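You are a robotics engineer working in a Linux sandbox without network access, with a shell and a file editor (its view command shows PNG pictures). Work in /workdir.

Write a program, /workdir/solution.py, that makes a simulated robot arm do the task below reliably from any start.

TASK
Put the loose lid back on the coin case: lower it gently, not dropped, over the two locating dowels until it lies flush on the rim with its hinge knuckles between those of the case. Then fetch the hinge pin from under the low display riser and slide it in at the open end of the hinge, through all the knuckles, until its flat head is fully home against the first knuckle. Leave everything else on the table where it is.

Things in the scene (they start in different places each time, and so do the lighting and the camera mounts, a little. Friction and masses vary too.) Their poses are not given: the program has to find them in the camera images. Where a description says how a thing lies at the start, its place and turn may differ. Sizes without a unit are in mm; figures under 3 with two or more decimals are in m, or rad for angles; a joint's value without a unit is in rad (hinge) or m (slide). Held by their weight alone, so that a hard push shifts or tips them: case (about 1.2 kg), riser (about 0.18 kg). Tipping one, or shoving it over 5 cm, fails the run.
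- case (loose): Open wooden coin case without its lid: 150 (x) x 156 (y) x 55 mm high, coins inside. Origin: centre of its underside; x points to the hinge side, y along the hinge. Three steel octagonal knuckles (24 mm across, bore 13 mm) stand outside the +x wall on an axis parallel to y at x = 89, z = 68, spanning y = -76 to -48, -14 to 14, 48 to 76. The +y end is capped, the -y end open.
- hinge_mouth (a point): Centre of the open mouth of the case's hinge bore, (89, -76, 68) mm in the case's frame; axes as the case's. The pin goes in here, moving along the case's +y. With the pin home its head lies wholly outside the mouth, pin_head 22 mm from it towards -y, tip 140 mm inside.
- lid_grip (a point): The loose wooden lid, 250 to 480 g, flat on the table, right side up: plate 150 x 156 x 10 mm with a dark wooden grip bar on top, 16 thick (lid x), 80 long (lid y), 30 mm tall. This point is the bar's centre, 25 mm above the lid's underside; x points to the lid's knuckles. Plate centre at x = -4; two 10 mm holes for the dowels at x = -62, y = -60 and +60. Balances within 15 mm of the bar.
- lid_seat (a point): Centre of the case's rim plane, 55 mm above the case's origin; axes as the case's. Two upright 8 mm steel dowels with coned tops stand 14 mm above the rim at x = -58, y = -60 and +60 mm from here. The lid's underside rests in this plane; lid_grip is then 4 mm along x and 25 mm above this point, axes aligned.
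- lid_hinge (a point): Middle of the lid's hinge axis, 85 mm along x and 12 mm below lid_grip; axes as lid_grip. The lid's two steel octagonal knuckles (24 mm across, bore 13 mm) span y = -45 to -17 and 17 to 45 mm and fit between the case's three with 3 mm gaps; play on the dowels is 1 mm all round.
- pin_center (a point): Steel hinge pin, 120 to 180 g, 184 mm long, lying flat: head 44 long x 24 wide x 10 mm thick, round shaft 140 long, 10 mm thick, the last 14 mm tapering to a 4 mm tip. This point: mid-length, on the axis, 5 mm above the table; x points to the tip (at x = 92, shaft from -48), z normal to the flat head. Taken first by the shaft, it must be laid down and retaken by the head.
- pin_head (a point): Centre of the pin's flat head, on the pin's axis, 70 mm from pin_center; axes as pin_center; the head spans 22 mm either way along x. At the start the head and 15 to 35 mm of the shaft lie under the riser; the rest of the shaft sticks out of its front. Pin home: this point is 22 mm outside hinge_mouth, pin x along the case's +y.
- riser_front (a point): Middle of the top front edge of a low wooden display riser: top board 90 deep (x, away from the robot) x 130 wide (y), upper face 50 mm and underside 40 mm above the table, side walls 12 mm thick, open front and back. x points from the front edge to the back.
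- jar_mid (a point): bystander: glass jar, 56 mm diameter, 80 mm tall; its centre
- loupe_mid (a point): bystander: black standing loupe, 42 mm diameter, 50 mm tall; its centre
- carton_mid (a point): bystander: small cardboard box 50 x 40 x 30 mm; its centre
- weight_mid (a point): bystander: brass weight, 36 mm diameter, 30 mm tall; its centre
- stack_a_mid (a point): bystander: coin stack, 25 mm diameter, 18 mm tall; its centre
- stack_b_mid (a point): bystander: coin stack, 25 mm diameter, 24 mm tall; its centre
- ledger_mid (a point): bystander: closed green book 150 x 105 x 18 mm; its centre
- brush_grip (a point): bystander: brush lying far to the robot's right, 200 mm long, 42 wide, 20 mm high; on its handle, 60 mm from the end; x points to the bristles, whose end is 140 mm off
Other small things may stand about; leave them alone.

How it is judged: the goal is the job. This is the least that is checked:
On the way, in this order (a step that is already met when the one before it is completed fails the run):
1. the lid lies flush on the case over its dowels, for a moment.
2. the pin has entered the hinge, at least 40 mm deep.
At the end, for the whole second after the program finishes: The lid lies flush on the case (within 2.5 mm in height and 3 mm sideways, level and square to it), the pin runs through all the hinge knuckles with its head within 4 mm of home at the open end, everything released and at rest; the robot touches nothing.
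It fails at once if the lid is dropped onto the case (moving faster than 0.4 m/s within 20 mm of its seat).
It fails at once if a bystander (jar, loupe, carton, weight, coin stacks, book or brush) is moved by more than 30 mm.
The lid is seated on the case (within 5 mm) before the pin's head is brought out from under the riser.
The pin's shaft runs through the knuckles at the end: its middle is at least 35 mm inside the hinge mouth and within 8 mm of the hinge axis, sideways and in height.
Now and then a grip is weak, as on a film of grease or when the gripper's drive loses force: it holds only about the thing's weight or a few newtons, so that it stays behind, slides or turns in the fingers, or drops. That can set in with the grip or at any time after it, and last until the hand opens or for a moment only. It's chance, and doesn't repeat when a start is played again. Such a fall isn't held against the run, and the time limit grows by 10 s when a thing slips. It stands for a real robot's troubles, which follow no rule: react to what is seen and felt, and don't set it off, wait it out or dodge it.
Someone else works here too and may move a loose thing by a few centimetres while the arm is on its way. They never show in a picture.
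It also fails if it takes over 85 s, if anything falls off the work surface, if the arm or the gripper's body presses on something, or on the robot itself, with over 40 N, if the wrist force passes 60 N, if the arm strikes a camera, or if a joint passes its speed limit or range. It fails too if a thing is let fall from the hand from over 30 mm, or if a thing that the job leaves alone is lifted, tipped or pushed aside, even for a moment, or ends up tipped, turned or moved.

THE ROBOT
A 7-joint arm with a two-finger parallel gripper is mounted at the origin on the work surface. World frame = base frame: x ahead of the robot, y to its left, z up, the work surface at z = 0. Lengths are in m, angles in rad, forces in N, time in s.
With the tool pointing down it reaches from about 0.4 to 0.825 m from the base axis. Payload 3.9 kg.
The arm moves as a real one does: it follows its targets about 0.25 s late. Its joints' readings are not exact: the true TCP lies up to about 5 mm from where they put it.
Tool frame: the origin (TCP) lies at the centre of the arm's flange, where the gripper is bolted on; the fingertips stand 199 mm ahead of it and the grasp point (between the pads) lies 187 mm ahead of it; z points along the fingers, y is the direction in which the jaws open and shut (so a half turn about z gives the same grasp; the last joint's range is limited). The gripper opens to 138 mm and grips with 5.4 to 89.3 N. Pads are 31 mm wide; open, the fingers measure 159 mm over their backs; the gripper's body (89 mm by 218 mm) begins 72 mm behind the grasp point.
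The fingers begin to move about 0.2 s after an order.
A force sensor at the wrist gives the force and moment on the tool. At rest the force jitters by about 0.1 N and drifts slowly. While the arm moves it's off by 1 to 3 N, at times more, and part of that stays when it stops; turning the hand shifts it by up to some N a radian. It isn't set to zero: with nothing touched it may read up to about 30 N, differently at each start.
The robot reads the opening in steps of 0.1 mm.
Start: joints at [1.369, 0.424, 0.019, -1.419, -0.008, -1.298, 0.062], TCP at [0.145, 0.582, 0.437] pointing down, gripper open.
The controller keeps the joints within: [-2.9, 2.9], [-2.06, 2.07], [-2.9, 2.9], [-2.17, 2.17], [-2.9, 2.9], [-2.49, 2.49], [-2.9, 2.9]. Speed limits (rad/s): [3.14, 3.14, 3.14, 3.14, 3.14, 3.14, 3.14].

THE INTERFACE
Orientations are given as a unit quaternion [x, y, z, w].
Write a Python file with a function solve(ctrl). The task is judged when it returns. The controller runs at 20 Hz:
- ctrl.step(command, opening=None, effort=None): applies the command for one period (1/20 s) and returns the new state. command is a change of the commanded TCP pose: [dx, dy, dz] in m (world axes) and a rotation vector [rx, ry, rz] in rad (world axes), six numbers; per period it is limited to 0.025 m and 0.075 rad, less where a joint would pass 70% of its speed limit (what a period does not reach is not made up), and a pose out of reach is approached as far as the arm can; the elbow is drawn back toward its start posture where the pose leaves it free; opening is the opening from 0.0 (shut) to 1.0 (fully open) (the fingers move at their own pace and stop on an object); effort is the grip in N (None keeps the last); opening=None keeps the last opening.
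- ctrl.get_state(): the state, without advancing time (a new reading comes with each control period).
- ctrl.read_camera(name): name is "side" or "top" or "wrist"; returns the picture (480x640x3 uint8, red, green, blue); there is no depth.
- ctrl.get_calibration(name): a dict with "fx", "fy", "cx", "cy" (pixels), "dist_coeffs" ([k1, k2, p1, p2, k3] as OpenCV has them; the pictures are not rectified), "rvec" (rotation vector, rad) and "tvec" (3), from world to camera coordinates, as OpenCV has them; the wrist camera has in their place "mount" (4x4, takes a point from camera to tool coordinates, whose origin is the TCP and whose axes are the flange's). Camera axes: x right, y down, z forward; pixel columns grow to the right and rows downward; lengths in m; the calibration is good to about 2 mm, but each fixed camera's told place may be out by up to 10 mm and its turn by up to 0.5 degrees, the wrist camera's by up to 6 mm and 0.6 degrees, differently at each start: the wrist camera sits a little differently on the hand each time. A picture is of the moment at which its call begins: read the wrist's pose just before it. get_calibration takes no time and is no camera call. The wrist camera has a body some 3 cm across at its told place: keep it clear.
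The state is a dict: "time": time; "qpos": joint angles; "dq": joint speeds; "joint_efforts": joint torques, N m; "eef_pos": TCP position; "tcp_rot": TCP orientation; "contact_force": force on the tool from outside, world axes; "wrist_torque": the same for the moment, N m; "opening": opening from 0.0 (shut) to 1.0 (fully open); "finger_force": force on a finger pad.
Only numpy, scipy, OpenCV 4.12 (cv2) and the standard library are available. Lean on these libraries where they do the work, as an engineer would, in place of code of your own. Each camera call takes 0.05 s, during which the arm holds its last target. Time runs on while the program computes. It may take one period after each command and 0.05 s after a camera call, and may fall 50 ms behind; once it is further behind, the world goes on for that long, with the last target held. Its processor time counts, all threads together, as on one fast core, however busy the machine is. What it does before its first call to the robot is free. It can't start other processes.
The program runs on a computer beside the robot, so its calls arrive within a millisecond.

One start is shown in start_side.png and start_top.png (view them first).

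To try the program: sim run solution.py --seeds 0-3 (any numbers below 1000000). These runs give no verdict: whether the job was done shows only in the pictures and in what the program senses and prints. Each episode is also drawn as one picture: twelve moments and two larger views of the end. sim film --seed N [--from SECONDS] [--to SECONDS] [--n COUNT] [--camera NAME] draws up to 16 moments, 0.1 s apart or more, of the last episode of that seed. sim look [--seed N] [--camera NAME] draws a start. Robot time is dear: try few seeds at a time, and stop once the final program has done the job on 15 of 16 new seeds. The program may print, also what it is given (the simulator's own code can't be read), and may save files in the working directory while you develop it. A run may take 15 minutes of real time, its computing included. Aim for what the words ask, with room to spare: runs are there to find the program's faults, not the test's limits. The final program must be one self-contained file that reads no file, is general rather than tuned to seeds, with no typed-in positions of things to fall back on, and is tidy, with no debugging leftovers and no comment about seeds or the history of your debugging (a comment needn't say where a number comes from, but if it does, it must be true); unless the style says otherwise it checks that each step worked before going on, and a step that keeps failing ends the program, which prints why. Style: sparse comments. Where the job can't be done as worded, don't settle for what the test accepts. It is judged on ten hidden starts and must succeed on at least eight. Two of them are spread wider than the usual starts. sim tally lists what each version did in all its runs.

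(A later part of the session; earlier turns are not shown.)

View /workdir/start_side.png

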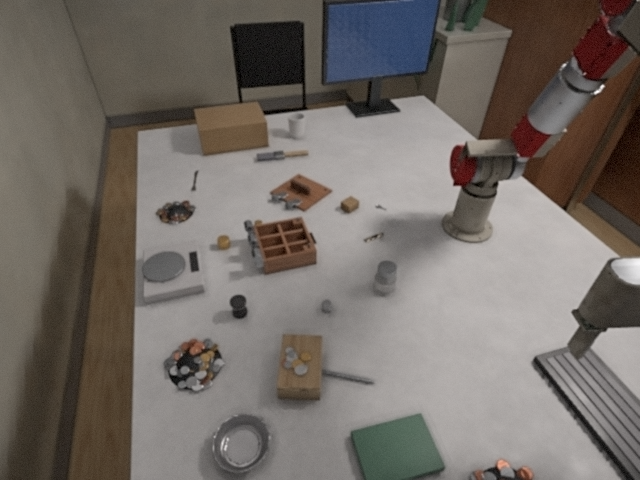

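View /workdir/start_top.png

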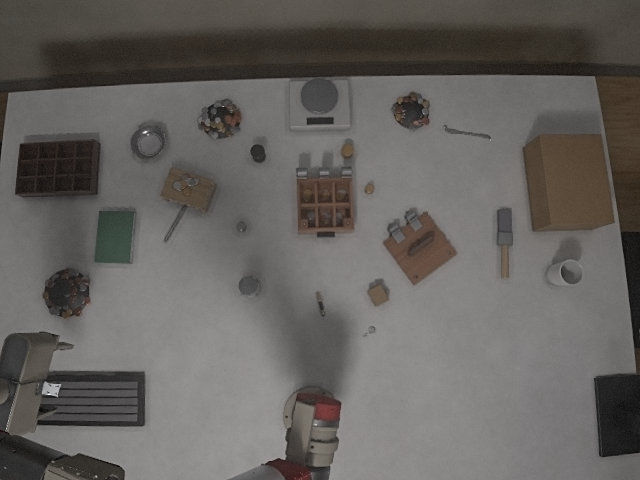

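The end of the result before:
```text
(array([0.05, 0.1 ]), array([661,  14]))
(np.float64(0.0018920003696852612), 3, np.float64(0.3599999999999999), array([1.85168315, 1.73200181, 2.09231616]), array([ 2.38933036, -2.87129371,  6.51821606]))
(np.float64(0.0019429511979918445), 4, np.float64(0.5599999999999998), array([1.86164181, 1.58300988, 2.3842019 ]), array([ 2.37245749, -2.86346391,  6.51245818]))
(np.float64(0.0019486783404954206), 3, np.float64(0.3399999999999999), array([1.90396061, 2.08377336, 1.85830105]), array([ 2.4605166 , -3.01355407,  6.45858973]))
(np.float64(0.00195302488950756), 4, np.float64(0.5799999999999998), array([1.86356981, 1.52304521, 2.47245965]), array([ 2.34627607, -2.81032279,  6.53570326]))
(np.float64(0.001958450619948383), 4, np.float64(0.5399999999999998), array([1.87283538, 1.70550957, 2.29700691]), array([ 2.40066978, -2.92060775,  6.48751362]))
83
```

```bash
cd /workdir; cat > a_vision.py <<'E'
"""Seat the coin case's lid on its dowels, then fetch the hinge pin and slide it home."""
from collections import deque, namedtuple

import cv2
import numpy as np
from scipy.optimize import least_squares
from scipy.spatial.transform import Rotation

MM = 1e-3
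PERIOD = 0.05


class Setback(Exception):
    """A step went wrong in a way that another try may mend."""


class Failure(Exception):
    """The job cannot go on."""


# ---------------------------------------------------------------- geometry

def pose(x=0.0, y=0.0, z=0.0, tilt_x=0.0, tilt_y=0.0, yaw=0.0):
    T = np.eye(4)
    T[:3, :3] = (cv2.Rodrigues(np.array([tilt_x, tilt_y, 0.0]))[0]
                 @ cv2.Rodrigues(np.array([0.0, 0.0, yaw]))[0])
    T[:3, 3] = x, y, z
    return T


def wrap(angle):
    return (angle + np.pi) % (2 * np.pi) - np.pi


def coords(T):
    """Inverse of pose(), with the yaw kept within half a turn of the radial direction."""
    axis = np.array([-T[1, 2], T[0, 2], 0.0])
    tilt = axis / np.sinc(np.arccos(np.clip(T[2, 2], -1, 1)) / np.pi)
    level = cv2.Rodrigues(-tilt)[0] @ T[:3, :3]
    azimuth = np.arctan2(T[1, 3], T[0, 3])
    return np.r_[T[:3, 3], tilt[:2], azimuth + wrap(np.arctan2(level[1, 0], level[0, 0]) - azimuth)]


def offset(A, B):
    """Coordinates of B in the frame of A."""
    d = coords(inv(A) @ B)
    d[5] = wrap(d[5])
    return d


def apply(T, points):
    return points @ T[:3, :3].T + T[:3, 3]


def box(xs, ys, zs):
    return np.array([(x, y, z) for x in xs for y in ys for z in zs]) * MM


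inv = np.linalg.inv
norm = np.linalg.norm

# The hand frame lies between the fingertips, z towards the wrist, x towards the camera.
FLANGE_HAND = pose(z=199 * MM, tilt_x=np.pi)


# ---------------------------------------------------------------- models (mm)
# Case and lid: origin under the middle of the box or plate. Riser: on the table under its
# middle. Pin: on the table under the middle of its head.

def edge(a, b, z, normal):
    """Rows of (point, normal) along a level edge; the normal points down the contrast."""
    length = norm(np.subtract(b, a))
    points = np.linspace(a, b, max(int(length / 3), 4) + 2)[1:-1]
    return np.c_[points * MM, np.full(len(points), z * MM), np.tile([*normal, 0], (len(points), 1))]


def block_edges(eye, x0, x1, y0, y1, top, bottom=None, sign=1, sides=range(4)):
    """Outline of a block seen from eye. A side that shows gives its foot, or nothing."""
    corners = [(x0, y0), (x1, y0), (x1, y1), (x0, y1)]
    rows = [np.empty((0, 6))]
    for i in sides:
        normal = np.array([(0, -1), (1, 0), (0, 1), (-1, 0)][i])
        shows = (eye[:2] / MM - corners[i]) @ normal > 8
        if not shows or bottom is not None:
            rows.append(edge(corners[i], corners[(i + 1) % 4], bottom if shows else top, sign * normal))
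    return np.vstack(rows)


def case_edges(eye):
    return block_edges(eye, -75, 75, -78, 78, 55)


def lid_edges(eye):
    plate = block_edges(eye, -75, 75, -78, 78, 10)
    plate = plate[(plate[:, 0] < 74 * MM) | (abs(abs(plate[:, 1]) - 31 * MM) > 20 * MM)]
    straps = [block_edges(eye, 45, 70, y, y + 28, 13, 10, -1, (0, 2, 3)) for y in (-45, 17)]
    return np.vstack([plate, *straps])


def riser_edges(eye):
    return block_edges(eye, -45, 45, -65, 65, 50)


def shaft_edges(eye, start=25):
    x = np.arange(start, 161, 2.5)
    radius = np.interp(x, [148, 162], [5, 2]) * MM
    side = np.cross([1, 0, 0], [0, 0, 5 * MM] - eye)
    side /= norm(side)
    axis = np.c_[x * MM, 0 * x, 0 * x + 5 * MM]
    return np.vstack([np.c_[axis + s * radius[:, None] * side, np.tile(s * side, (len(x), 1))] for s in (1, -1)])


def head_edges(eye):
    return block_edges(eye, -22, 22, -12, 12, 10, 0, sides=(0, 2, 3))


def pin_edges(eye):
    return np.vstack([shaft_edges(eye), head_edges(eye)])


def bare_shaft_edges(eye):
    return shaft_edges(eye, 75)


# A sketch is a plan view: rectangles (x0, x1, y0, y1, redness, darkness), painted in order.
Thing = namedtuple("Thing", "name height edges steel sketch")
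CASE = Thing("case", 55, case_edges, False, [
    (-75, 75, -78, 78, 1.0, 0.3), (-67, 67, -70, 70, 0.55, 0.7),
    (-4, 4, -70, 70, 0.9, 0.35), (-67, 67, -28, -20, 0.9, 0.35), (-67, 67, 20, 28, 0.9, 0.35),
    (-67, -42, -70, -50, 1.0, 0.3), (-67, -42, 50, 70, 1.0, 0.3), (-85, -75, -22, 22, 0, 0.6),
    (75, 103, -77, -48, -0.15, 0.25), (75, 103, -14, 14, -0.15, 0.25), (75, 103, 48, 77, -0.15, 0.25)])
LID = Thing("lid", 10, lid_edges, False, [
    (-75, 75, -78, 78, 1.0, 0.3), (-4, 12, -42, 42, 0.5, 0.6),
    (45, 101, -45, -17, -0.15, 0.2), (45, 101, 17, 45, -0.15, 0.2)])
RISER = Thing("riser", 50, riser_edges, False, [(-45, 45, -65, 65, 1.0, 0.15), (-15, 30, -25, 25, 0.5, 0.1)])
PIN = Thing("pin", 5, pin_edges, True, [(-22, 22, -12, 12, 1), (22, 152, -5, 5, 1), (152, 161, -3, 3, 1)])
SHAFT = Thing("pin's shaft", 5, bare_shaft_edges, True, [(70, 152, -5, 5, 1), (152, 161, -3, 3, 1)])


# ---------------------------------------------------------------- vision

Fit = namedtuple("Fit", "pose share points pixels normals")
ON_TABLE = np.array([0.05, 0.05, 1e-4, 1e-3, 1e-3, 0.5])
ANY_WAY = np.array([0.05, 0.05, 0.02, 0.1, 0.1, 0.5])


class Camera:
    def __init__(self, ctrl, name):
        self.ctrl, self.name = ctrl, name
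        c = ctrl.get_calibration(name)
        self.K = np.array([[c["fx"], 0, c["cx"]], [0, c["fy"], c["cy"]], [0, 0, 1]])
        self.maps = cv2.initUndistortRectifyMap(self.K, np.asarray(c["dist_coeffs"]), None, self.K,
                                                (640, 480), cv2.CV_16SC2)
        if "mount" in c:
            self.mount = inv(FLANGE_HAND) @ np.asarray(c["mount"])
        else:
            T = pose(*np.ravel(c["tvec"]))
            T[:3, :3] = cv2.Rodrigues(np.asarray(c["rvec"], float))[0]
            self.mount = inv(T)

    def shoot(self, base=np.eye(4)):
        picture = cv2.remap(self.ctrl.read_camera(self.name), *self.maps, cv2.INTER_LINEAR)
        return View(picture, self.K, base, self.mount)


class View:
    """One rectified picture, taken by a camera at base @ mount."""

    def __init__(self, picture, K, base, mount):
        self.K, self.base, self.camera = K, base, base @ mount
        sample = picture[:380:8, ::8].reshape(-1, 3) + 1.0
        sample = sample[abs(np.log(sample[:, 0] / sample[:, 2])) < 0.22]
        table = np.median(sample[sample[:, 1] >= np.median(sample[:, 1])], axis=0)
        mix = np.array([[1, 0, -1], [1 / 3, 1 / 3, 1 / 3]]) / table
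        self.red, self.grey = cv2.split(cv2.transform(picture.astype(np.float32), mix))
        self.open = np.ones(picture.shape[:2], np.uint8)

    def project(self, points, camera=None):
        p = apply(inv(self.camera if camera is None else camera), points) @ self.K.T
        return p[:, :2] / p[:, 2:]

    def hide(self, points):
        cv2.fillConvexPoly(self.open, cv2.convexHull(self.project(points).round().astype(np.int32)), 0)

    def plan(self, image, centre, half, cell, z):
        """The image laid on a level plane; columns run along world x and rows along y."""
        n = np.round(np.multiply(half, (1, 1)) / cell).astype(int)
        grid = np.array([[cell, 0, centre[0] - n[0] * cell], [0, cell, centre[1] - n[1] * cell],
                         [0, 0, z], [0, 0, 1]])
        H = self.K @ inv(self.camera)[:3] @ grid
        return cv2.warpPerspective(image, H, tuple(2 * n + 1), flags=cv2.INTER_LINEAR | cv2.WARP_INVERSE_MAP)

    def unlike_table(self):
        """0 where the picture looks like its wider surroundings, 1 where it clearly does not."""
        def local(image, scale):
            small = np.clip(image[::4, ::4] * scale + 64, 0, 255).astype(np.uint8)
            return (cv2.resize(cv2.medianBlur(small, 25).astype(np.float32), image.shape[::-1]) - 64) / scale
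        ground = np.maximum(local(self.grey, 120), 0.2)
        contrast = cv2.magnitude((self.grey - ground) / 0.3, (self.red - local(self.red, 300)) / 0.08)
        return np.minimum(contrast / ground, 1)

    def search(self, thing, centre, reach, yaws, z=0.0):
        """Coarse pose of the best match to the thing's sketch, and its correlation."""
        cell, margin = (2 * MM, 10) if thing.steel else (4 * MM, 14)
        rects = np.array(thing.sketch, float)
        low, high = rects[:, [0, 2]].min(0) - margin, rects[:, [1, 3]].max(0) + margin
        middle = (low + high) / 2
        radius = int(norm(high - middle))
        drawing = np.zeros((2 * radius + 1, 2 * radius + 1, rects.shape[1] - 3), np.float32)
        for x0, x1, y0, y1, *look in [(low[0], high[0], low[1], high[1], *rects[0, 4:] * 0), *rects]:
            x0, x1, y0, y1 = (np.array([x0, x1, y0, y1]) - middle.repeat(2) + radius).astype(int)
            drawing[y0:y1 + 1, x0:x1 + 1] = *look, 1
        drawing = cv2.GaussianBlur(drawing, (0, 0), 0.6 * cell / MM)

        n = int(radius * MM / cell)
        channels = [self.unlike_table()] if thing.steel else [self.red / 0.4, 1 - self.grey]
        grid = centre, np.add(reach, n * cell), cell, z + thing.height * MM
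        seen = self.plan(self.open, *grid).astype(np.float32)
        planes = cv2.merge([self.plan(cv2.GaussianBlur(c, (0, 0), 1), *grid) * seen for c in channels])
        planes = planes.reshape(*seen.shape, -1)
        moments = [seen, planes[..., 0], (planes ** 2).sum(2)]
        best = (-1.0, None)
        for yaw in yaws:
            M = cv2.getRotationMatrix2D((radius, radius), -np.degrees(yaw), MM / cell)
            M[:, 2] += n - radius
            turned = cv2.warpAffine(drawing, M, (2 * n + 1, 2 * n + 1))
            look, window = turned[..., :-1].copy(), turned[..., -1].copy()
            count, total, power = (cv2.matchTemplate(m, window, cv2.TM_CCORR) for m in moments)
            own_total, own_power = (cv2.matchTemplate(seen, t, cv2.TM_CCORR)
                                    for t in (look[..., 0].copy(), (look ** 2).sum(2)))
            count = np.maximum(count, 1)
            cross = cv2.matchTemplate(planes, look, cv2.TM_CCORR) - total * own_total / count
            spread = (power - total ** 2 / count) * (own_power - own_total ** 2 / count)
            score = cross / np.sqrt(np.maximum(spread, 1)) * np.minimum(count / window.sum() / 0.3, 1)
            _, peak, _, where = cv2.minMaxLoc(score)
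            if peak > best[0]:
                x, y = centre[:2] + (np.array(where) - np.array(score.shape[::-1]) // 2) * cell
                best = peak, pose(x, y, z, yaw=yaw) @ pose(*-middle * MM)
        return best[1], best[0]

    def find_edges(self, image, thing, T, span):
        """Strongest edge within span pixels across each visible model edge point."""
        rows = thing.edges(apply(inv(T), self.camera[:3, 3]))
        points, outward = rows[:, :3], rows[:, 3:]
        pixels = self.project(apply(T, points))
        along = self.project(apply(T, points + np.cross(outward, [0, 0, MM]))) - pixels
        normals = along[:, ::-1] * [1, -1] / norm(along, axis=1, keepdims=True)
        normals *= np.sign(((self.project(apply(T, points + outward * MM)) - pixels) * normals).sum(1))[:, None]

        steps = np.arange(-span - 2, span + 2.1, 0.5)
        grid = (pixels[:, None] + normals[:, None] * steps[:, None]).astype(np.float32)
        clear = cv2.remap(self.open, grid, None, cv2.INTER_NEAREST)
        profile = cv2.remap(image, grid, None, cv2.INTER_CUBIC)
        slope = (profile[:, :-4] - profile[:, 4:]) * clear[:, :-4] * clear[:, 4:]
        k = slope[:, 1:-1].argmax(1) + 1
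        before, peak, after = (slope[np.arange(len(k)), k + d] for d in (-1, 0, 1))
        shift = steps[k + 2] + 0.25 * (after - before) / np.maximum(2 * peak - before - after, 1e-9)
        middle = len(steps) // 2
        visible = clear[:, middle - 6:middle + 7].all(1)
        found = visible & (peak > 0.03) & (peak >= np.maximum(before, after))
        return points[found], (pixels + normals * shift[:, None])[found], normals[found], visible.sum()

    def fit(self, thing, guess, freedom=ON_TABLE, spans=(16, 7, 3)):
        """Refine a pose on the thing's edges; share is the part of them that then agree."""
        image = cv2.GaussianBlur(-self.grey - 3 * self.red if thing.steel else self.red, (0, 0), 0.8)
        x = np.zeros(6)
        for span in spans:
            points, pixels, normals, visible = self.find_edges(image, thing, guess @ pose(*x * freedom), span)
            if len(points) < 15:
                return Fit(guess, 0.0, points, pixels, normals)

            def misfit(v):
                return ((self.project(apply(guess @ pose(*v * freedom), points)) - pixels) * normals).sum(1)
            x = least_squares(lambda v: np.r_[misfit(v), v * span / 3], x, loss="cauchy", f_scale=span / 6,
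                              x_scale="jac", ftol=1e-4, max_nfev=15).x
        good = abs(misfit(x)) < 1.2
        return Fit(guess @ pose(*x * freedom), good.sum() / visible, points[good], pixels[good], normals[good])
E
cat > t2.py <<'E'
from a_vision import *
import pickle,glob,time,sys
cv2.setNumThreads(1)
d=pickle.load(open('d/p1.pkl','rb'))
class C:
    def get_calibration(s,n): return d['cal'][n]
    def read_camera(s,n): return s.im
c=C();cam=Camera(c,'top');out=[]
fs=[1,2,3,4]+list(range(7,83))
for s,f in enumerate(fs):
    c.im=cv2.imread(f'pics/look_{f}.png')[...,::-1].copy();t=time.time();v=cam.shoot()
    im=cv2.remap(c.im,*cam.maps,1)[...,::-1].copy();row=[]
    for th,yaws in ((CASE,np.radians(np.arange(0,360,10))),(LID,np.radians(np.arange(0,360,10))),(RISER,np.radians(np.arange(-90,90,10)))):
        T,sc=v.search(th,np.array([.57,0]),(.25,.55),yaws);k=coords(T)
        row.append('%s %.2f %4.0f %4.0f %4.0f'%(th.name,sc,k[0]*1e3,k[1]*1e3,np.degrees(k[5])))
        p=v.project(apply(T,box((0,100),(0,),(th.height,)))).astype(int);cv2.arrowedLine(im,p[0],p[1],{CASE.name:(0,0,255),LID.name:(0,255,0),RISER.name:(255,0,0)}[th.name],2)
    print(s,' | '.join(row),round(time.time()-t,2));out.append(im[120:330,120:500])
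cv2.imwrite('m.png',np.vstack([np.hstack(out[i:i+5]) for i in range(0,40,5)]))
cv2.imwrite('m2.png',np.vstack([np.hstack(out[i:i+5]) for i in range(40,80,5)]))
E
OMP_NUM_THREADS=1 python3 t2.py
```

```text
0 case 0.89  553  -58  -10 | lid 0.85  498 -376  -20 | riser 0.69  622  236  -40 0.64
1 case 0.88  573  102   10 | lid 0.85  500 -480   40 | riser 0.67  530  360   20 0.6
2 case 0.88  437  -86  -10 | lid 0.79  584 -325 -120 | riser 0.69  546  212   -0 0.59
3 case 0.86  584 -427   50 | lid 0.77  594 -446 -130 | riser 0.61  558  412   20 0.6
4 case 0.89  610   -1  -20 | lid 0.88  491 -222  -30 | riser 0.67  626  244   10 0.6
5 case 0.86  526  235  -20 | lid 0.83  538  244   70 | riser 0.63  646 -256   -0 0.6
6 case 0.89  423  -60 -180 | lid 0.79  496  265  120 | riser 0.71  602 -308   30 0.59
7 case 0.87  462 -425 -160 | lid 0.79  470 -444  110 | riser 0.65  566  284  -20 0.59
8 case 0.87  522  348  120 | lid 0.80  533  362  210 | riser 0.70  614 -356  -30 0.6
9 case 0.89  569    6   10 | lid 0.90  603  242  190 | riser 0.71  526 -276  -10 0.62
10 case 0.87  525   22  -10 | lid 0.84  508 -200 -140 | riser 0.72  666  204  -20 0.6
11 case 0.89  585  -30  -10 | lid 0.86  536  285  -80 | riser 0.72  670 -252  -10 0.62
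12 case 0.87  609   26  -10 | lid 0.86  625 -190 -150 | riser 0.56  574  432   30 0.62
13 case 0.87  548 -183  -80 | lid 0.82  559 -190 -170 | riser 0.62  566  392   10 0.66
14 case 0.87  647  244   70 | lid 0.80  662  252  160 | riser 0.61  590 -348  -10 0.63
15 case 0.86  642  237 -150 | lid 0.81  656  245  120 | riser 0.52  558 -364  -10 0.61
16 case 0.89  485  -42  -10 | lid 0.85  526  266   50 | riser 0.72  542 -348  -10 0.63
17 case 0.87  492  293  -80 | lid 0.83  497  302   10 | riser 0.65  606 -324   20 0.64
18 case 0.89  577   10  -10 | lid 0.74  578  236  160 | riser 0.59  686 -284   20 0.63
19 case 0.87  573  -48   -0 | lid 0.89  406 -248  -70 | riser 0.61  666  248    0 0.63
20 case 0.88  493  -32    0 | lid 0.79  520  324 -140 | riser 0.66  562 -356  -30 0.63
21 case 0.87  417 -102  -10 | lid 0.87  566  322  130 | riser 0.66  614 -248   20 0.66
22 case 0.84  593  -96    0 | lid 0.85  558  276 -110 | riser 0.61  534 -340  -10 0.66
23 case 0.87  493  110  -10 | lid 0.85  641 -330 -150 | riser 0.60  582  380    0 0.66
24 case 0.87  453  -88    0 | lid 0.81  590 -396  110 | riser 0.56  582  364    0 0.65
25 case 0.84  438 -344 -150 | lid 0.87  447 -357  -60 | riser 0.66  510  332   10 0.63
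26 case 0.89  469   80    0 | lid 0.76  608  321 -100 | riser 0.73  626 -300  -20 0.62
27 case 0.88  533   10  -10 | lid 0.88  536 -229  100 | riser 0.68  670  188  -10 0.62
28 case 0.86  581  -40    0 | lid 0.89  464 -405   80 | riser 0.61  590  284   -0 0.63
29 case 0.87  632 -253 -130 | lid 0.81  644 -260  140 | riser 0.62  606  204   20 0.64
30 case 0.88  441  -20    0 | lid 0.82  531  246   30 | riser 0.68  562 -220   30 0.64
31 case 0.87  533  -74   10 | lid 0.84  616 -340   40 | riser 0.70  526  316   40 0.66
32 case 0.86  481 -112    0 | lid 0.87  480  300  -40 | riser 0.58  574 -428  -30 0.63
33 case 0.87  537    2  -10 | lid 0.89  512 -437   80 | riser 0.66  642  376    0 0.63
34 case 0.86  469  -36   -0 | lid 0.82  560  267  -60 | riser 0.58  602 -400    0 0.62
35 case 0.90  445 -110   10 | lid 0.84  590  260 -110 | riser 0.62  530 -396  -20 0.61
36 case 0.86  476 -381  100 | lid 0.82  483 -394 -170 | riser 0.63  582  340   10 0.6
37 case 0.87  529   -6   10 | lid 0.84  456 -297  100 | riser 0.69  630  240   10 0.6
38 case 0.87  549  -16   -0 | lid 0.84  638  220 -160 | riser 0.66  582 -324  -30 0.61
39 case 0.85  538  293  -30 | lid 0.83  552  307 -120 | riser 0.47  518  316  -30 0.61
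40 case 0.87  549  -54  -10 | lid 0.84  648  220  140 | riser 0.63  534 -420    0 0.61
41 case 0.85  530  264 -150 | lid 0.86  540  277  120 | riser 0.64  534 -180   20 0.61
42 case 0.84  465  -88    0 | lid 0.86  579 -334   30 | riser 0.64  582  260    0 0.61
43 case 0.88  611 -278   40 | lid 0.87  622 -286  130 | riser 0.74  550  344   30 0.63
44 case 0.87  489   22   10 | lid 0.82  602 -364   70 | riser 0.61  554  324   10 0.62
45 case 0.86  577 -114   10 | lid 0.89  558  246  -50 | riser 0.65  626 -336   10 0.64
46 case 0.85  477   20   -0 | lid 0.86  604 -319 -100 | riser 0.60  646  248  -10 0.65
47 case 0.86  468 -291  -80 | lid 0.86  477 -302   10 | riser 0.57  662  300   30 0.62
48 case 0.87  633   24   -0 | lid 0.90  479  278  -30 | riser 0.55  482  300   60 0.64
49 case 0.86  515 -458  -40 | lid 0.78  522 -474   50 | riser 0.60  554  280   -0 0.61
50 case 0.87  549   14   10 | lid 0.87  491 -260 -180 | riser 0.65  506  260   -0 0.6
51 case 0.89  525   10  -10 | lid 0.87  546  252  110 | riser 0.68  602 -336    0 0.61
52 case 0.89  421   18  -10 | lid 0.87  574 -196   20 | riser 0.57  634  312  -20 0.62
53 case 0.88  441   46   10 | lid 0.79  551  406  190 | riser 0.54  630 -328  -10 0.61
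54 case 0.86  489   58   10 | lid 0.88  578 -294 -130 | riser 0.59  554  300   20 0.62
55 case 0.87  664  259 -130 | lid 0.79  680  268  140 | riser 0.61  666 -292  -10 0.62
56 case 0.86  477 -290  140 | lid 0.82  488 -308  -40 | riser 0.68  562  244   -0 0.61
57 case 0.87  562  219  -20 | lid 0.79  574  228 -110 | riser 0.57  610 -320  -20 0.63
58 case 0.90  594  -85  -20 | lid 0.73  530  380   70 | riser 0.79  470 -240   -0 0.6
59 case 0.86  433   20    0 | lid 0.89  494  378  -50 | riser 0.62  526 -280   20 0.64
60 case 0.87  461  -46   10 | lid 0.85  444 -423  -80 | riser 0.59  654  296  -20 0.65
61 case 0.87  465   20    0 | lid 0.89  522  280   70 | riser 0.68  606 -224   -0 0.6
62 case 0.87  507   78  170 | lid 0.82  572  355 -120 | riser 0.70  562 -292    0 0.6
63 case 0.85  469    4   -0 | lid 0.82  523  234  190 | riser 0.60  550 -368   -0 0.6
64 case 0.88  581   80    0 | lid 0.86  570  389  -90 | riser 0.65  670 -280   10 0.58
65 case 0.85  465   62  -10 | lid 0.76  483  424  180 | riser 0.61  594 -276   -0 0.61
66 case 0.87  450 -403  -90 | lid 0.84  455 -420 -180 | riser 0.65  582  200   -0 0.57
67 case 0.87  510 -188  -30 | lid 0.85  520 -193 -120 | riser 0.71  550  352  -30 0.6
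68 case 0.85  565  -80   -0 | lid 0.88  558 -369   90 | riser 0.60  670  304   10 0.59
69 case 0.85  485    0    0 | lid 0.87  421 -302  -10 | riser 0.54  546  384   20 0.61
70 case 0.86  441   86   10 | lid 0.84  472 -268 -140 | riser 0.65  634  292   -0 0.61
71 case 0.86  513   -2   10 | lid 0.84  562  244  160 | riser 0.59  566 -348   10 0.57
72 case 0.86  602 -237 -160 | lid 0.82  614 -248  110 | riser 0.64  582  400   20 0.57
73 case 0.87  561 -126   10 | lid 0.84  586  163   90 | riser 0.58  550 -356  -20 0.56
74 case 0.84  457   92   -0 | lid 0.81  459  346  170 | riser 0.64  510 -228   20 0.58
75 case 0.85  553   10   10 | lid 0.88  556 -341   80 | riser 0.70  574  216    0 0.59
76 case 0.88  608  211  -50 | lid 0.81  624  220 -140 | riser 0.71  618 -352  -30 0.6
77 case 0.88  581  -34  -10 | lid 0.89  448 -244 -140 | riser 0.69  674  172  -30 0.58
78 case 0.88  601   90   10 | lid 0.83  546 -366  130 | riser 0.54  586  340   20 0.58
79 case 0.84  473    2  -10 | lid 0.84  610 -274   50 | riser 0.65  514  232  -10 0.57
```

```bash
cd /workdir; cat > t2.py <<'E'
from a_vision import *
import pickle,glob,time,sys
cv2.setNumThreads(1)
d=pickle.load(open('d/p1.pkl','rb'))
class C:
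    def get_calibration(s,n): return d['cal'][n]
    def read_camera(s,n): return s.im
c=C();cam=Camera(c,'top');out=[]
fs=[1,2,3,4]+list(range(7,83))
for s,f in enumerate(fs):
    c.im=cv2.imread(f'pics/look_{f}.png')[...,::-1].copy();t=time.time();v=cam.shoot()
    im=cv2.remap(c.im,*cam.maps,1)[...,::-1].copy();row=[];Ts=[]
    for th,yaws in ((LID,np.radians(np.arange(0,360,12))),(CASE,np.radians(np.arange(-60,61,12))),(RISER,np.radians(np.arange(-60,61,12)))):
        T,sc=v.search(th,np.array([.57,0]),(.25,.55),yaws);ft=v.fit(th,T,spans=(5,3));T=ft.pose;k=coords(T);Ts.append(T)
        v.hide(apply(T,box((-78,78),(-80,80),(0,th.height))))
        row.append('%s %.2f %.2f %4.0f %4.0f %4.0f'%(th.name,sc,ft.share,k[0]*1e3,k[1]*1e3,np.degrees(k[5])))
        p=v.project(apply(T,box((0,100),(0,),(th.height,)))).astype(int);cv2.arrowedLine(im,p[0],p[1],{CASE.name:(0,0,255),LID.name:(0,255,0),RISER.name:(255,0,0)}[th.name],2)
    g=Ts[2]@pose(-.075);bar=np.array([apply(inv(g),apply(Ts[1],box((4,),(y,),(0,))))[0,:2] for y in (-40,40)]);b=bar[np.argmin(abs(bar[:,1]))]
    print(s,' | '.join(row),round(time.time()-t,2),'r %.0f'%(norm(g[:2,3])*1e3),(b*1e3).round());out.append(im[120:330,120:500])
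cv2.imwrite('m.png',np.vstack([np.hstack(out[i:i+5]) for i in range(0,40,5)]))
cv2.imwrite('m2.png',np.vstack([np.hstack(out[i:i+5]) for i in range(40,80,5)]))
E
OMP_NUM_THREADS=1 python3 t2.py
```

View /workdir/m2.png

```text
0 lid 0.83 1.00  499 -378  -19 | case 0.89 1.00  558  -62  -12 | riser 0.69 1.00  623  237  -38 0.41 r 631 [ 195. -237.]
1 lid 0.83 1.00  498 -482   40 | case 0.89 1.00  572  100   12 | riser 0.67 1.00  530  360   23 0.39 r 568 [  23. -217.]
2 lid 0.79 0.98  584 -323 -125 | case 0.88 1.00  438  -86  -11 | riser 0.69 1.00  547  213   -2 0.39 r 519 [ -12. -263.]
3 lid 0.78 1.00  595 -446 -133 | case 0.85 0.99  586   12   -0 | riser 0.60 1.00  555  412   17 0.39 r 621 [   3. -355.]
4 lid 0.89 0.99  491 -221  -35 | case 0.90 1.00  609   -0  -16 | riser 0.67 1.00  627  244    5 0.39 r 601 [  55. -206.]
5 lid 0.81 1.00  534  245   65 | case 0.84 1.00  620  -58   -5 | riser 0.63 1.00  648 -259   -3 0.39 r 627 [ 40. 159.]
6 lid 0.79 1.00  496  264  115 | case 0.89 1.00  424  -62   -4 | riser 0.73 1.00  603 -311   26 0.39 r 636 [  6. 265.]
7 lid 0.78 1.00  470 -443  110 | case 0.85 1.00  520  112  -13 | riser 0.64 1.00  567  286  -22 0.39 r 589 [  95. -138.]
8 lid 0.79 1.00  532  364  212 | case 0.87 1.00  459  -68    5 | riser 0.71 1.00  615 -358  -26 0.38 r 636 [-166.  161.]
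9 lid 0.89 1.00  602  241  188 | case 0.88 1.00  568    5    9 | riser 0.70 1.00  528 -280   -8 0.38 r 528 [ 92. 250.]
10 lid 0.83 0.99  506 -198 -141 | case 0.87 1.00  523   20  -10 | riser 0.71 0.99  668  203  -21 0.38 r 640 [   1. -182.]
11 lid 0.86 0.97  535  284  -83 | case 0.89 1.00  585  -30  -11 | riser 0.72 1.00  672 -254  -13 0.38 r 644 [-54. 160.]
12 lid 0.87 1.00  628 -190 -154 | case 0.86 1.00  613   24   -8 | riser 0.57 1.00  575  432   25 0.39 r 646 [ -37. -355.]
13 lid 0.82 1.00  557 -189 -169 | case 0.86 1.00  480   79   -5 | riser 0.62 1.00  566  393   11 0.39 r 622 [ -54. -255.]
14 lid 0.79 1.00  661  253  159 | case 0.81 1.00  601  -94    6 | riser 0.61 1.00  590 -348  -13 0.4 r 614 [ 46. 214.]
15 lid 0.81 1.00  658  243  122 | case 0.84 1.00  647  -42  -12 | riser 0.52 1.00  554 -365   -5 0.39 r 599 [140. 290.]
16 lid 0.86 1.00  525  267   46 | case 0.88 1.00  485  -42   -6 | riser 0.71 1.00  541 -349   -7 0.38 r 577 [-14. 257.]
17 lid 0.82 1.00  497  304    7 | case 0.84 1.00  435 -108   -5 | riser 0.63 1.00  608 -330   19 0.39 r 643 [-30. 227.]
18 lid 0.76 1.00  578  235  156 | case 0.89 1.00  580    8  -12 | riser 0.58 1.00  691 -290   21 0.39 r 698 [ 61. 282.]
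19 lid 0.88 1.00  405 -249  -70 | case 0.87 1.00  575  -48    5 | riser 0.61 1.00  665  248   -3 0.4 r 642 [  -1. -260.]
20 lid 0.80 1.00  519  326 -135 | case 0.88 1.00  493  -30   -0 | riser 0.65 0.97  561 -355  -27 0.4 r 589 [-111.  225.]
21 lid 0.88 1.00  569  321  134 | case 0.86 0.99  418 -102   -9 | riser 0.65 1.00  615 -250   18 0.42 r 608 [-80. 165.]
22 lid 0.85 1.00  561  277 -110 | case 0.84 1.00  597  -99   -1 | riser 0.61 1.00  532 -342  -10 0.41 r 565 [108. 212.]
23 lid 0.85 1.00  643 -328 -148 | case 0.87 1.00  490  109  -11 | riser 0.60 1.00  579  382    1 0.41 r 632 [  -6. -234.]
24 lid 0.82 1.00  590 -399  107 | case 0.87 1.00  455  -89   -2 | riser 0.56 1.00  582  363   -5 0.41 r 628 [ -14. -420.]
25 lid 0.87 1.00  447 -358  -58 | case 0.84 0.99  627 -109   -3 | riser 0.66 1.00  510  331    7 0.4 r 542 [ 148. -412.]
26 lid 0.75 1.00  607  319 -102 | case 0.89 1.00  469   79    3 | riser 0.74 1.00  629 -302  -23 0.41 r 622 [-199.  254.]
27 lid 0.88 1.00  536 -228   99 | case 0.87 1.00  533   10   -6 | riser 0.68 0.99  669  190  -13 0.4 r 631 [ -17. -166.]
28 lid 0.89 1.00  465 -405   83 | case 0.86 0.99  584  -42    0 | riser 0.61 1.00  586  283   -1 0.4 r 585 [  82. -284.]
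29 lid 0.83 1.00  645 -261  144 | case 0.85 1.00  417 -131   -5 | riser 0.62 1.00  607  201   19 0.41 r 564 [-193. -216.]
30 lid 0.80 1.00  530  246   29 | case 0.88 1.00  444  -19    1 | riser 0.66 1.00  563 -223   31 0.41 r 563 [ 60. 199.]
31 lid 0.83 0.98  615 -340   40 | case 0.87 1.00  534  -73    5 | riser 0.71 1.00  526  315   37 0.4 r 539 [-127. -283.]
32 lid 0.85 1.00  479  302  -42 | case 0.86 1.00  484 -115   -4 | riser 0.63 0.00  486  332   48 0.38 r 516 [-224. -276.]
33 lid 0.89 1.00  514 -437   83 | case 0.87 0.99  540    2   -7 | riser 0.66 1.00  642  376    3 0.39 r 679 [ -35. -330.]
34 lid 0.82 1.00  557  267  -56 | case 0.86 0.95  470  -35    2 | riser 0.58 1.00  601 -401    2 0.39 r 663 [-37. 331.]
35 lid 0.84 1.00  591  261 -110 | case 0.90 1.00  448 -110   11 | riser 0.63 1.00  531 -398  -23 0.39 r 591 [-89. 201.]
36 lid 0.80 0.96  485 -395 -174 | case 0.85 0.98  574  106   -3 | riser 0.62 1.00  579  342    6 0.41 r 605 [  54. -195.]
37 lid 0.83 1.00  455 -295   98 | case 0.86 1.00  530   -8    6 | riser 0.68 1.00  629  238    7 0.41 r 600 [ -47. -192.]
38 lid 0.82 1.00  638  219  198 | case 0.87 1.00  549  -14    1 | riser 0.67 1.00  580 -323  -34 0.4 r 589 [-97. 209.]
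39 lid 0.83 1.00  549  306 -118 | case 0.84 1.00  435  -80   -5 | riser 0.43 1.00  635 -262   10 0.41 r 625 [-97. 174.]
40 lid 0.84 1.00  645  218  136 | case 0.87 1.00  550  -57  -10 | riser 0.63 1.00  532 -423    1 0.41 r 625 [ 97. 326.]
41 lid 0.86 1.00  541  276  123 | case 0.83 0.91  457   40    7 | riser 0.64 1.00  533 -183   23 0.44 r 511 [ 84. 196.]
42 lid 0.86 0.97  580 -335   35 | case 0.84 0.83  468  -88    2 | riser 0.64 1.00  581  263    0 0.43 r 570 [ -38. -310.]
43 lid 0.86 1.00  622 -288  129 | case 0.86 1.00  518  -10    6 | riser 0.75 1.00  552  343   34 0.42 r 575 [-126. -241.]
44 lid 0.81 1.00  602 -362   69 | case 0.87 1.00  489   21   12 | riser 0.61 1.00  554  323   10 0.41 r 571 [ -37. -247.]
45 lid 0.90 1.00  555  245  -47 | case 0.85 1.00  580 -114    7 | riser 0.65 1.00  628 -342   13 0.41 r 661 [ 81. 192.]
46 lid 0.86 1.00  602 -317  -98 | case 0.85 1.00  476   21    3 | riser 0.60 1.00  646  249   -7 0.41 r 627 [ -70. -205.]
47 lid 0.85 1.00  478 -304    9 | case 0.84 1.00  661   51   -8 | riser 0.56 1.00  663  300   28 0.4 r 653 [ -17. -188.]
48 lid 0.89 1.00  479  281  -33 | case 0.87 1.00  638   25    3 | riser 0.56 0.00  454  308  -36 0.41 r 528 [368. -87.]
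49 lid 0.78 1.00  523 -475   47 | case 0.86 0.91  432   62    3 | riser 0.60 1.00  554  279   -2 0.39 r 556 [ -39. -182.]
50 lid 0.87 1.00  491 -260 -179 | case 0.87 1.00  550   15   11 | riser 0.65 1.00  507  262   -1 0.39 r 506 [ 119. -207.]
51 lid 0.86 1.00  549  251  113 | case 0.88 1.00  525    8   -8 | riser 0.68 1.00  602 -340    1 0.39 r 628 [  4. 310.]
52 lid 0.88 1.00  574 -197   24 | case 0.89 1.00  421   19  -11 | riser 0.59 0.00  538 -224   24 0.38 r 534 [ 47. 234.]
53 lid 0.79 1.00  551  409  192 | case 0.87 0.98  443   48   11 | riser 0.54 1.00  628 -331  -12 0.39 r 638 [-166.  296.]
54 lid 0.87 1.00  576 -295 -128 | case 0.86 0.99  490   58   11 | riser 0.59 1.00  557  298   20 0.4 r 557 [ -60. -162.]
55 lid 0.80 1.00  678  269  143 | case 0.85 0.99  619    7   -8 | riser 0.61 1.00  666 -295  -10 0.4 r 656 [-20. 249.]
56 lid 0.79 1.00  488 -304  -42 | case 0.86 1.00  610   24    6 | riser 0.68 1.00  561  243   -5 0.41 r 547 [ 138. -174.]
57 lid 0.80 1.00  571  228 -107 | case 0.86 1.00  586  -46   -4 | riser 0.57 1.00  609 -321  -16 0.4 r 615 [-10. 219.]
58 lid 0.73 1.00  528  379   70 | case 0.90 1.00  593  -86  -16 | riser 0.79 1.00  470 -241   -0 0.4 r 462 [189. 116.]
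59 lid 0.89 1.00  494  379  -51 | case 0.86 0.97  435   21    3 | riser 0.61 1.00  527 -283   18 0.4 r 550 [ 76. 278.]
60 lid 0.86 1.00  443 -424  -75 | case 0.86 1.00  459  -45   10 | riser 0.58 1.00  655  300  -21 0.4 r 669 [  -3. -355.]
61 lid 0.90 1.00  525  280   74 | case 0.87 1.00  463   20    4 | riser 0.68 1.00  606 -227   -0 0.41 r 578 [-62. 207.]
62 lid 0.82 1.00  571  356 -122 | case 0.86 1.00  507   77   -4 | riser 0.70 1.00  561 -292   -3 0.41 r 565 [  5. 326.]
63 lid 0.82 1.00  525  232  185 | case 0.85 0.92  469    1    4 | riser 0.60 1.00  551 -375   -2 0.4 r 605 [-10. 334.]
64 lid 0.85 1.00  570  391  -88 | case 0.88 1.00  584   83   -3 | riser 0.66 0.00  602  396    0 0.39 r 659 [  63. -274.]
65 lid 0.76 0.99  482  423  180 | case 0.85 1.00  465   65   -8 | riser 0.61 1.00  593 -277    3 0.4 r 589 [-40. 308.]
66 lid 0.84 1.00  455 -417 -177 | case 0.86 1.00  456 -110    5 | riser 0.65 1.00  582  199   -5 0.4 r 547 [ -27. -279.]
67 lid 0.85 1.00  520 -193 -121 | case 0.86 1.00  506   94   -5 | riser 0.70 1.00  550  351  -29 0.4 r 620 [ 149. -208.]
68 lid 0.90 1.00  558 -369   95 | case 0.85 1.00  569  -80   -3 | riser 0.61 0.00  594 -372   -0 0.4 r 639 [ 51. 252.]
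69 lid 0.85 1.00  423 -304   -6 | case 0.85 0.98  487   -1    5 | riser 0.55 0.99  547  384   23 0.4 r 595 [-116. -293.]
70 lid 0.84 1.00  472 -268 -142 | case 0.85 1.00  443   86   10 | riser 0.65 1.00  633  295   -1 0.4 r 632 [-114. -173.]
71 lid 0.85 1.00  562  247  165 | case 0.86 1.00  514   -1   10 | riser 0.61 0.00  594  248  -12 0.4 r 584 [  37. -222.]
72 lid 0.82 1.00  615 -247  107 | case 0.85 0.99  439   32  -13 | riser 0.64 1.00  581  398   19 0.42 r 632 [-155. -267.]
73 lid 0.81 1.00  586  161   90 | case 0.87 1.00  563 -124   10 | riser 0.58 1.00  547 -356  -22 0.41 r 580 [ 28. 190.]
74 lid 0.82 0.93  462  345  169 | case 0.84 1.00  457   93    0 | riser 0.64 1.00  511 -231   22 0.41 r 512 [133. 283.]
75 lid 0.89 1.00  555 -340   83 | case 0.85 0.99  551   10    5 | riser 0.70 1.00  572  214   -3 0.43 r 543 [  63. -165.]
76 lid 0.79 0.95  623  221 -139 | case 0.86 1.00  444  -14    4 | riser 0.71 1.00  618 -355  -32 0.42 r 638 [-228.  165.]
77 lid 0.87 0.98  448 -241 -139 | case 0.87 1.00  582  -37   -6 | riser 0.68 1.00  672  171  -29 0.44 r 641 [  85. -188.]
78 lid 0.82 0.98  545 -365  129 | case 0.87 1.00  603   90    7 | riser 0.53 1.00  585  342   18 0.43 r 604 [  25. -206.]
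79 lid 0.86 1.00  609 -274   45 | case 0.84 0.82  474    0  -12 | riser 0.65 1.00  511  231  -14 0.43 r 504 [  97. -193.]
```

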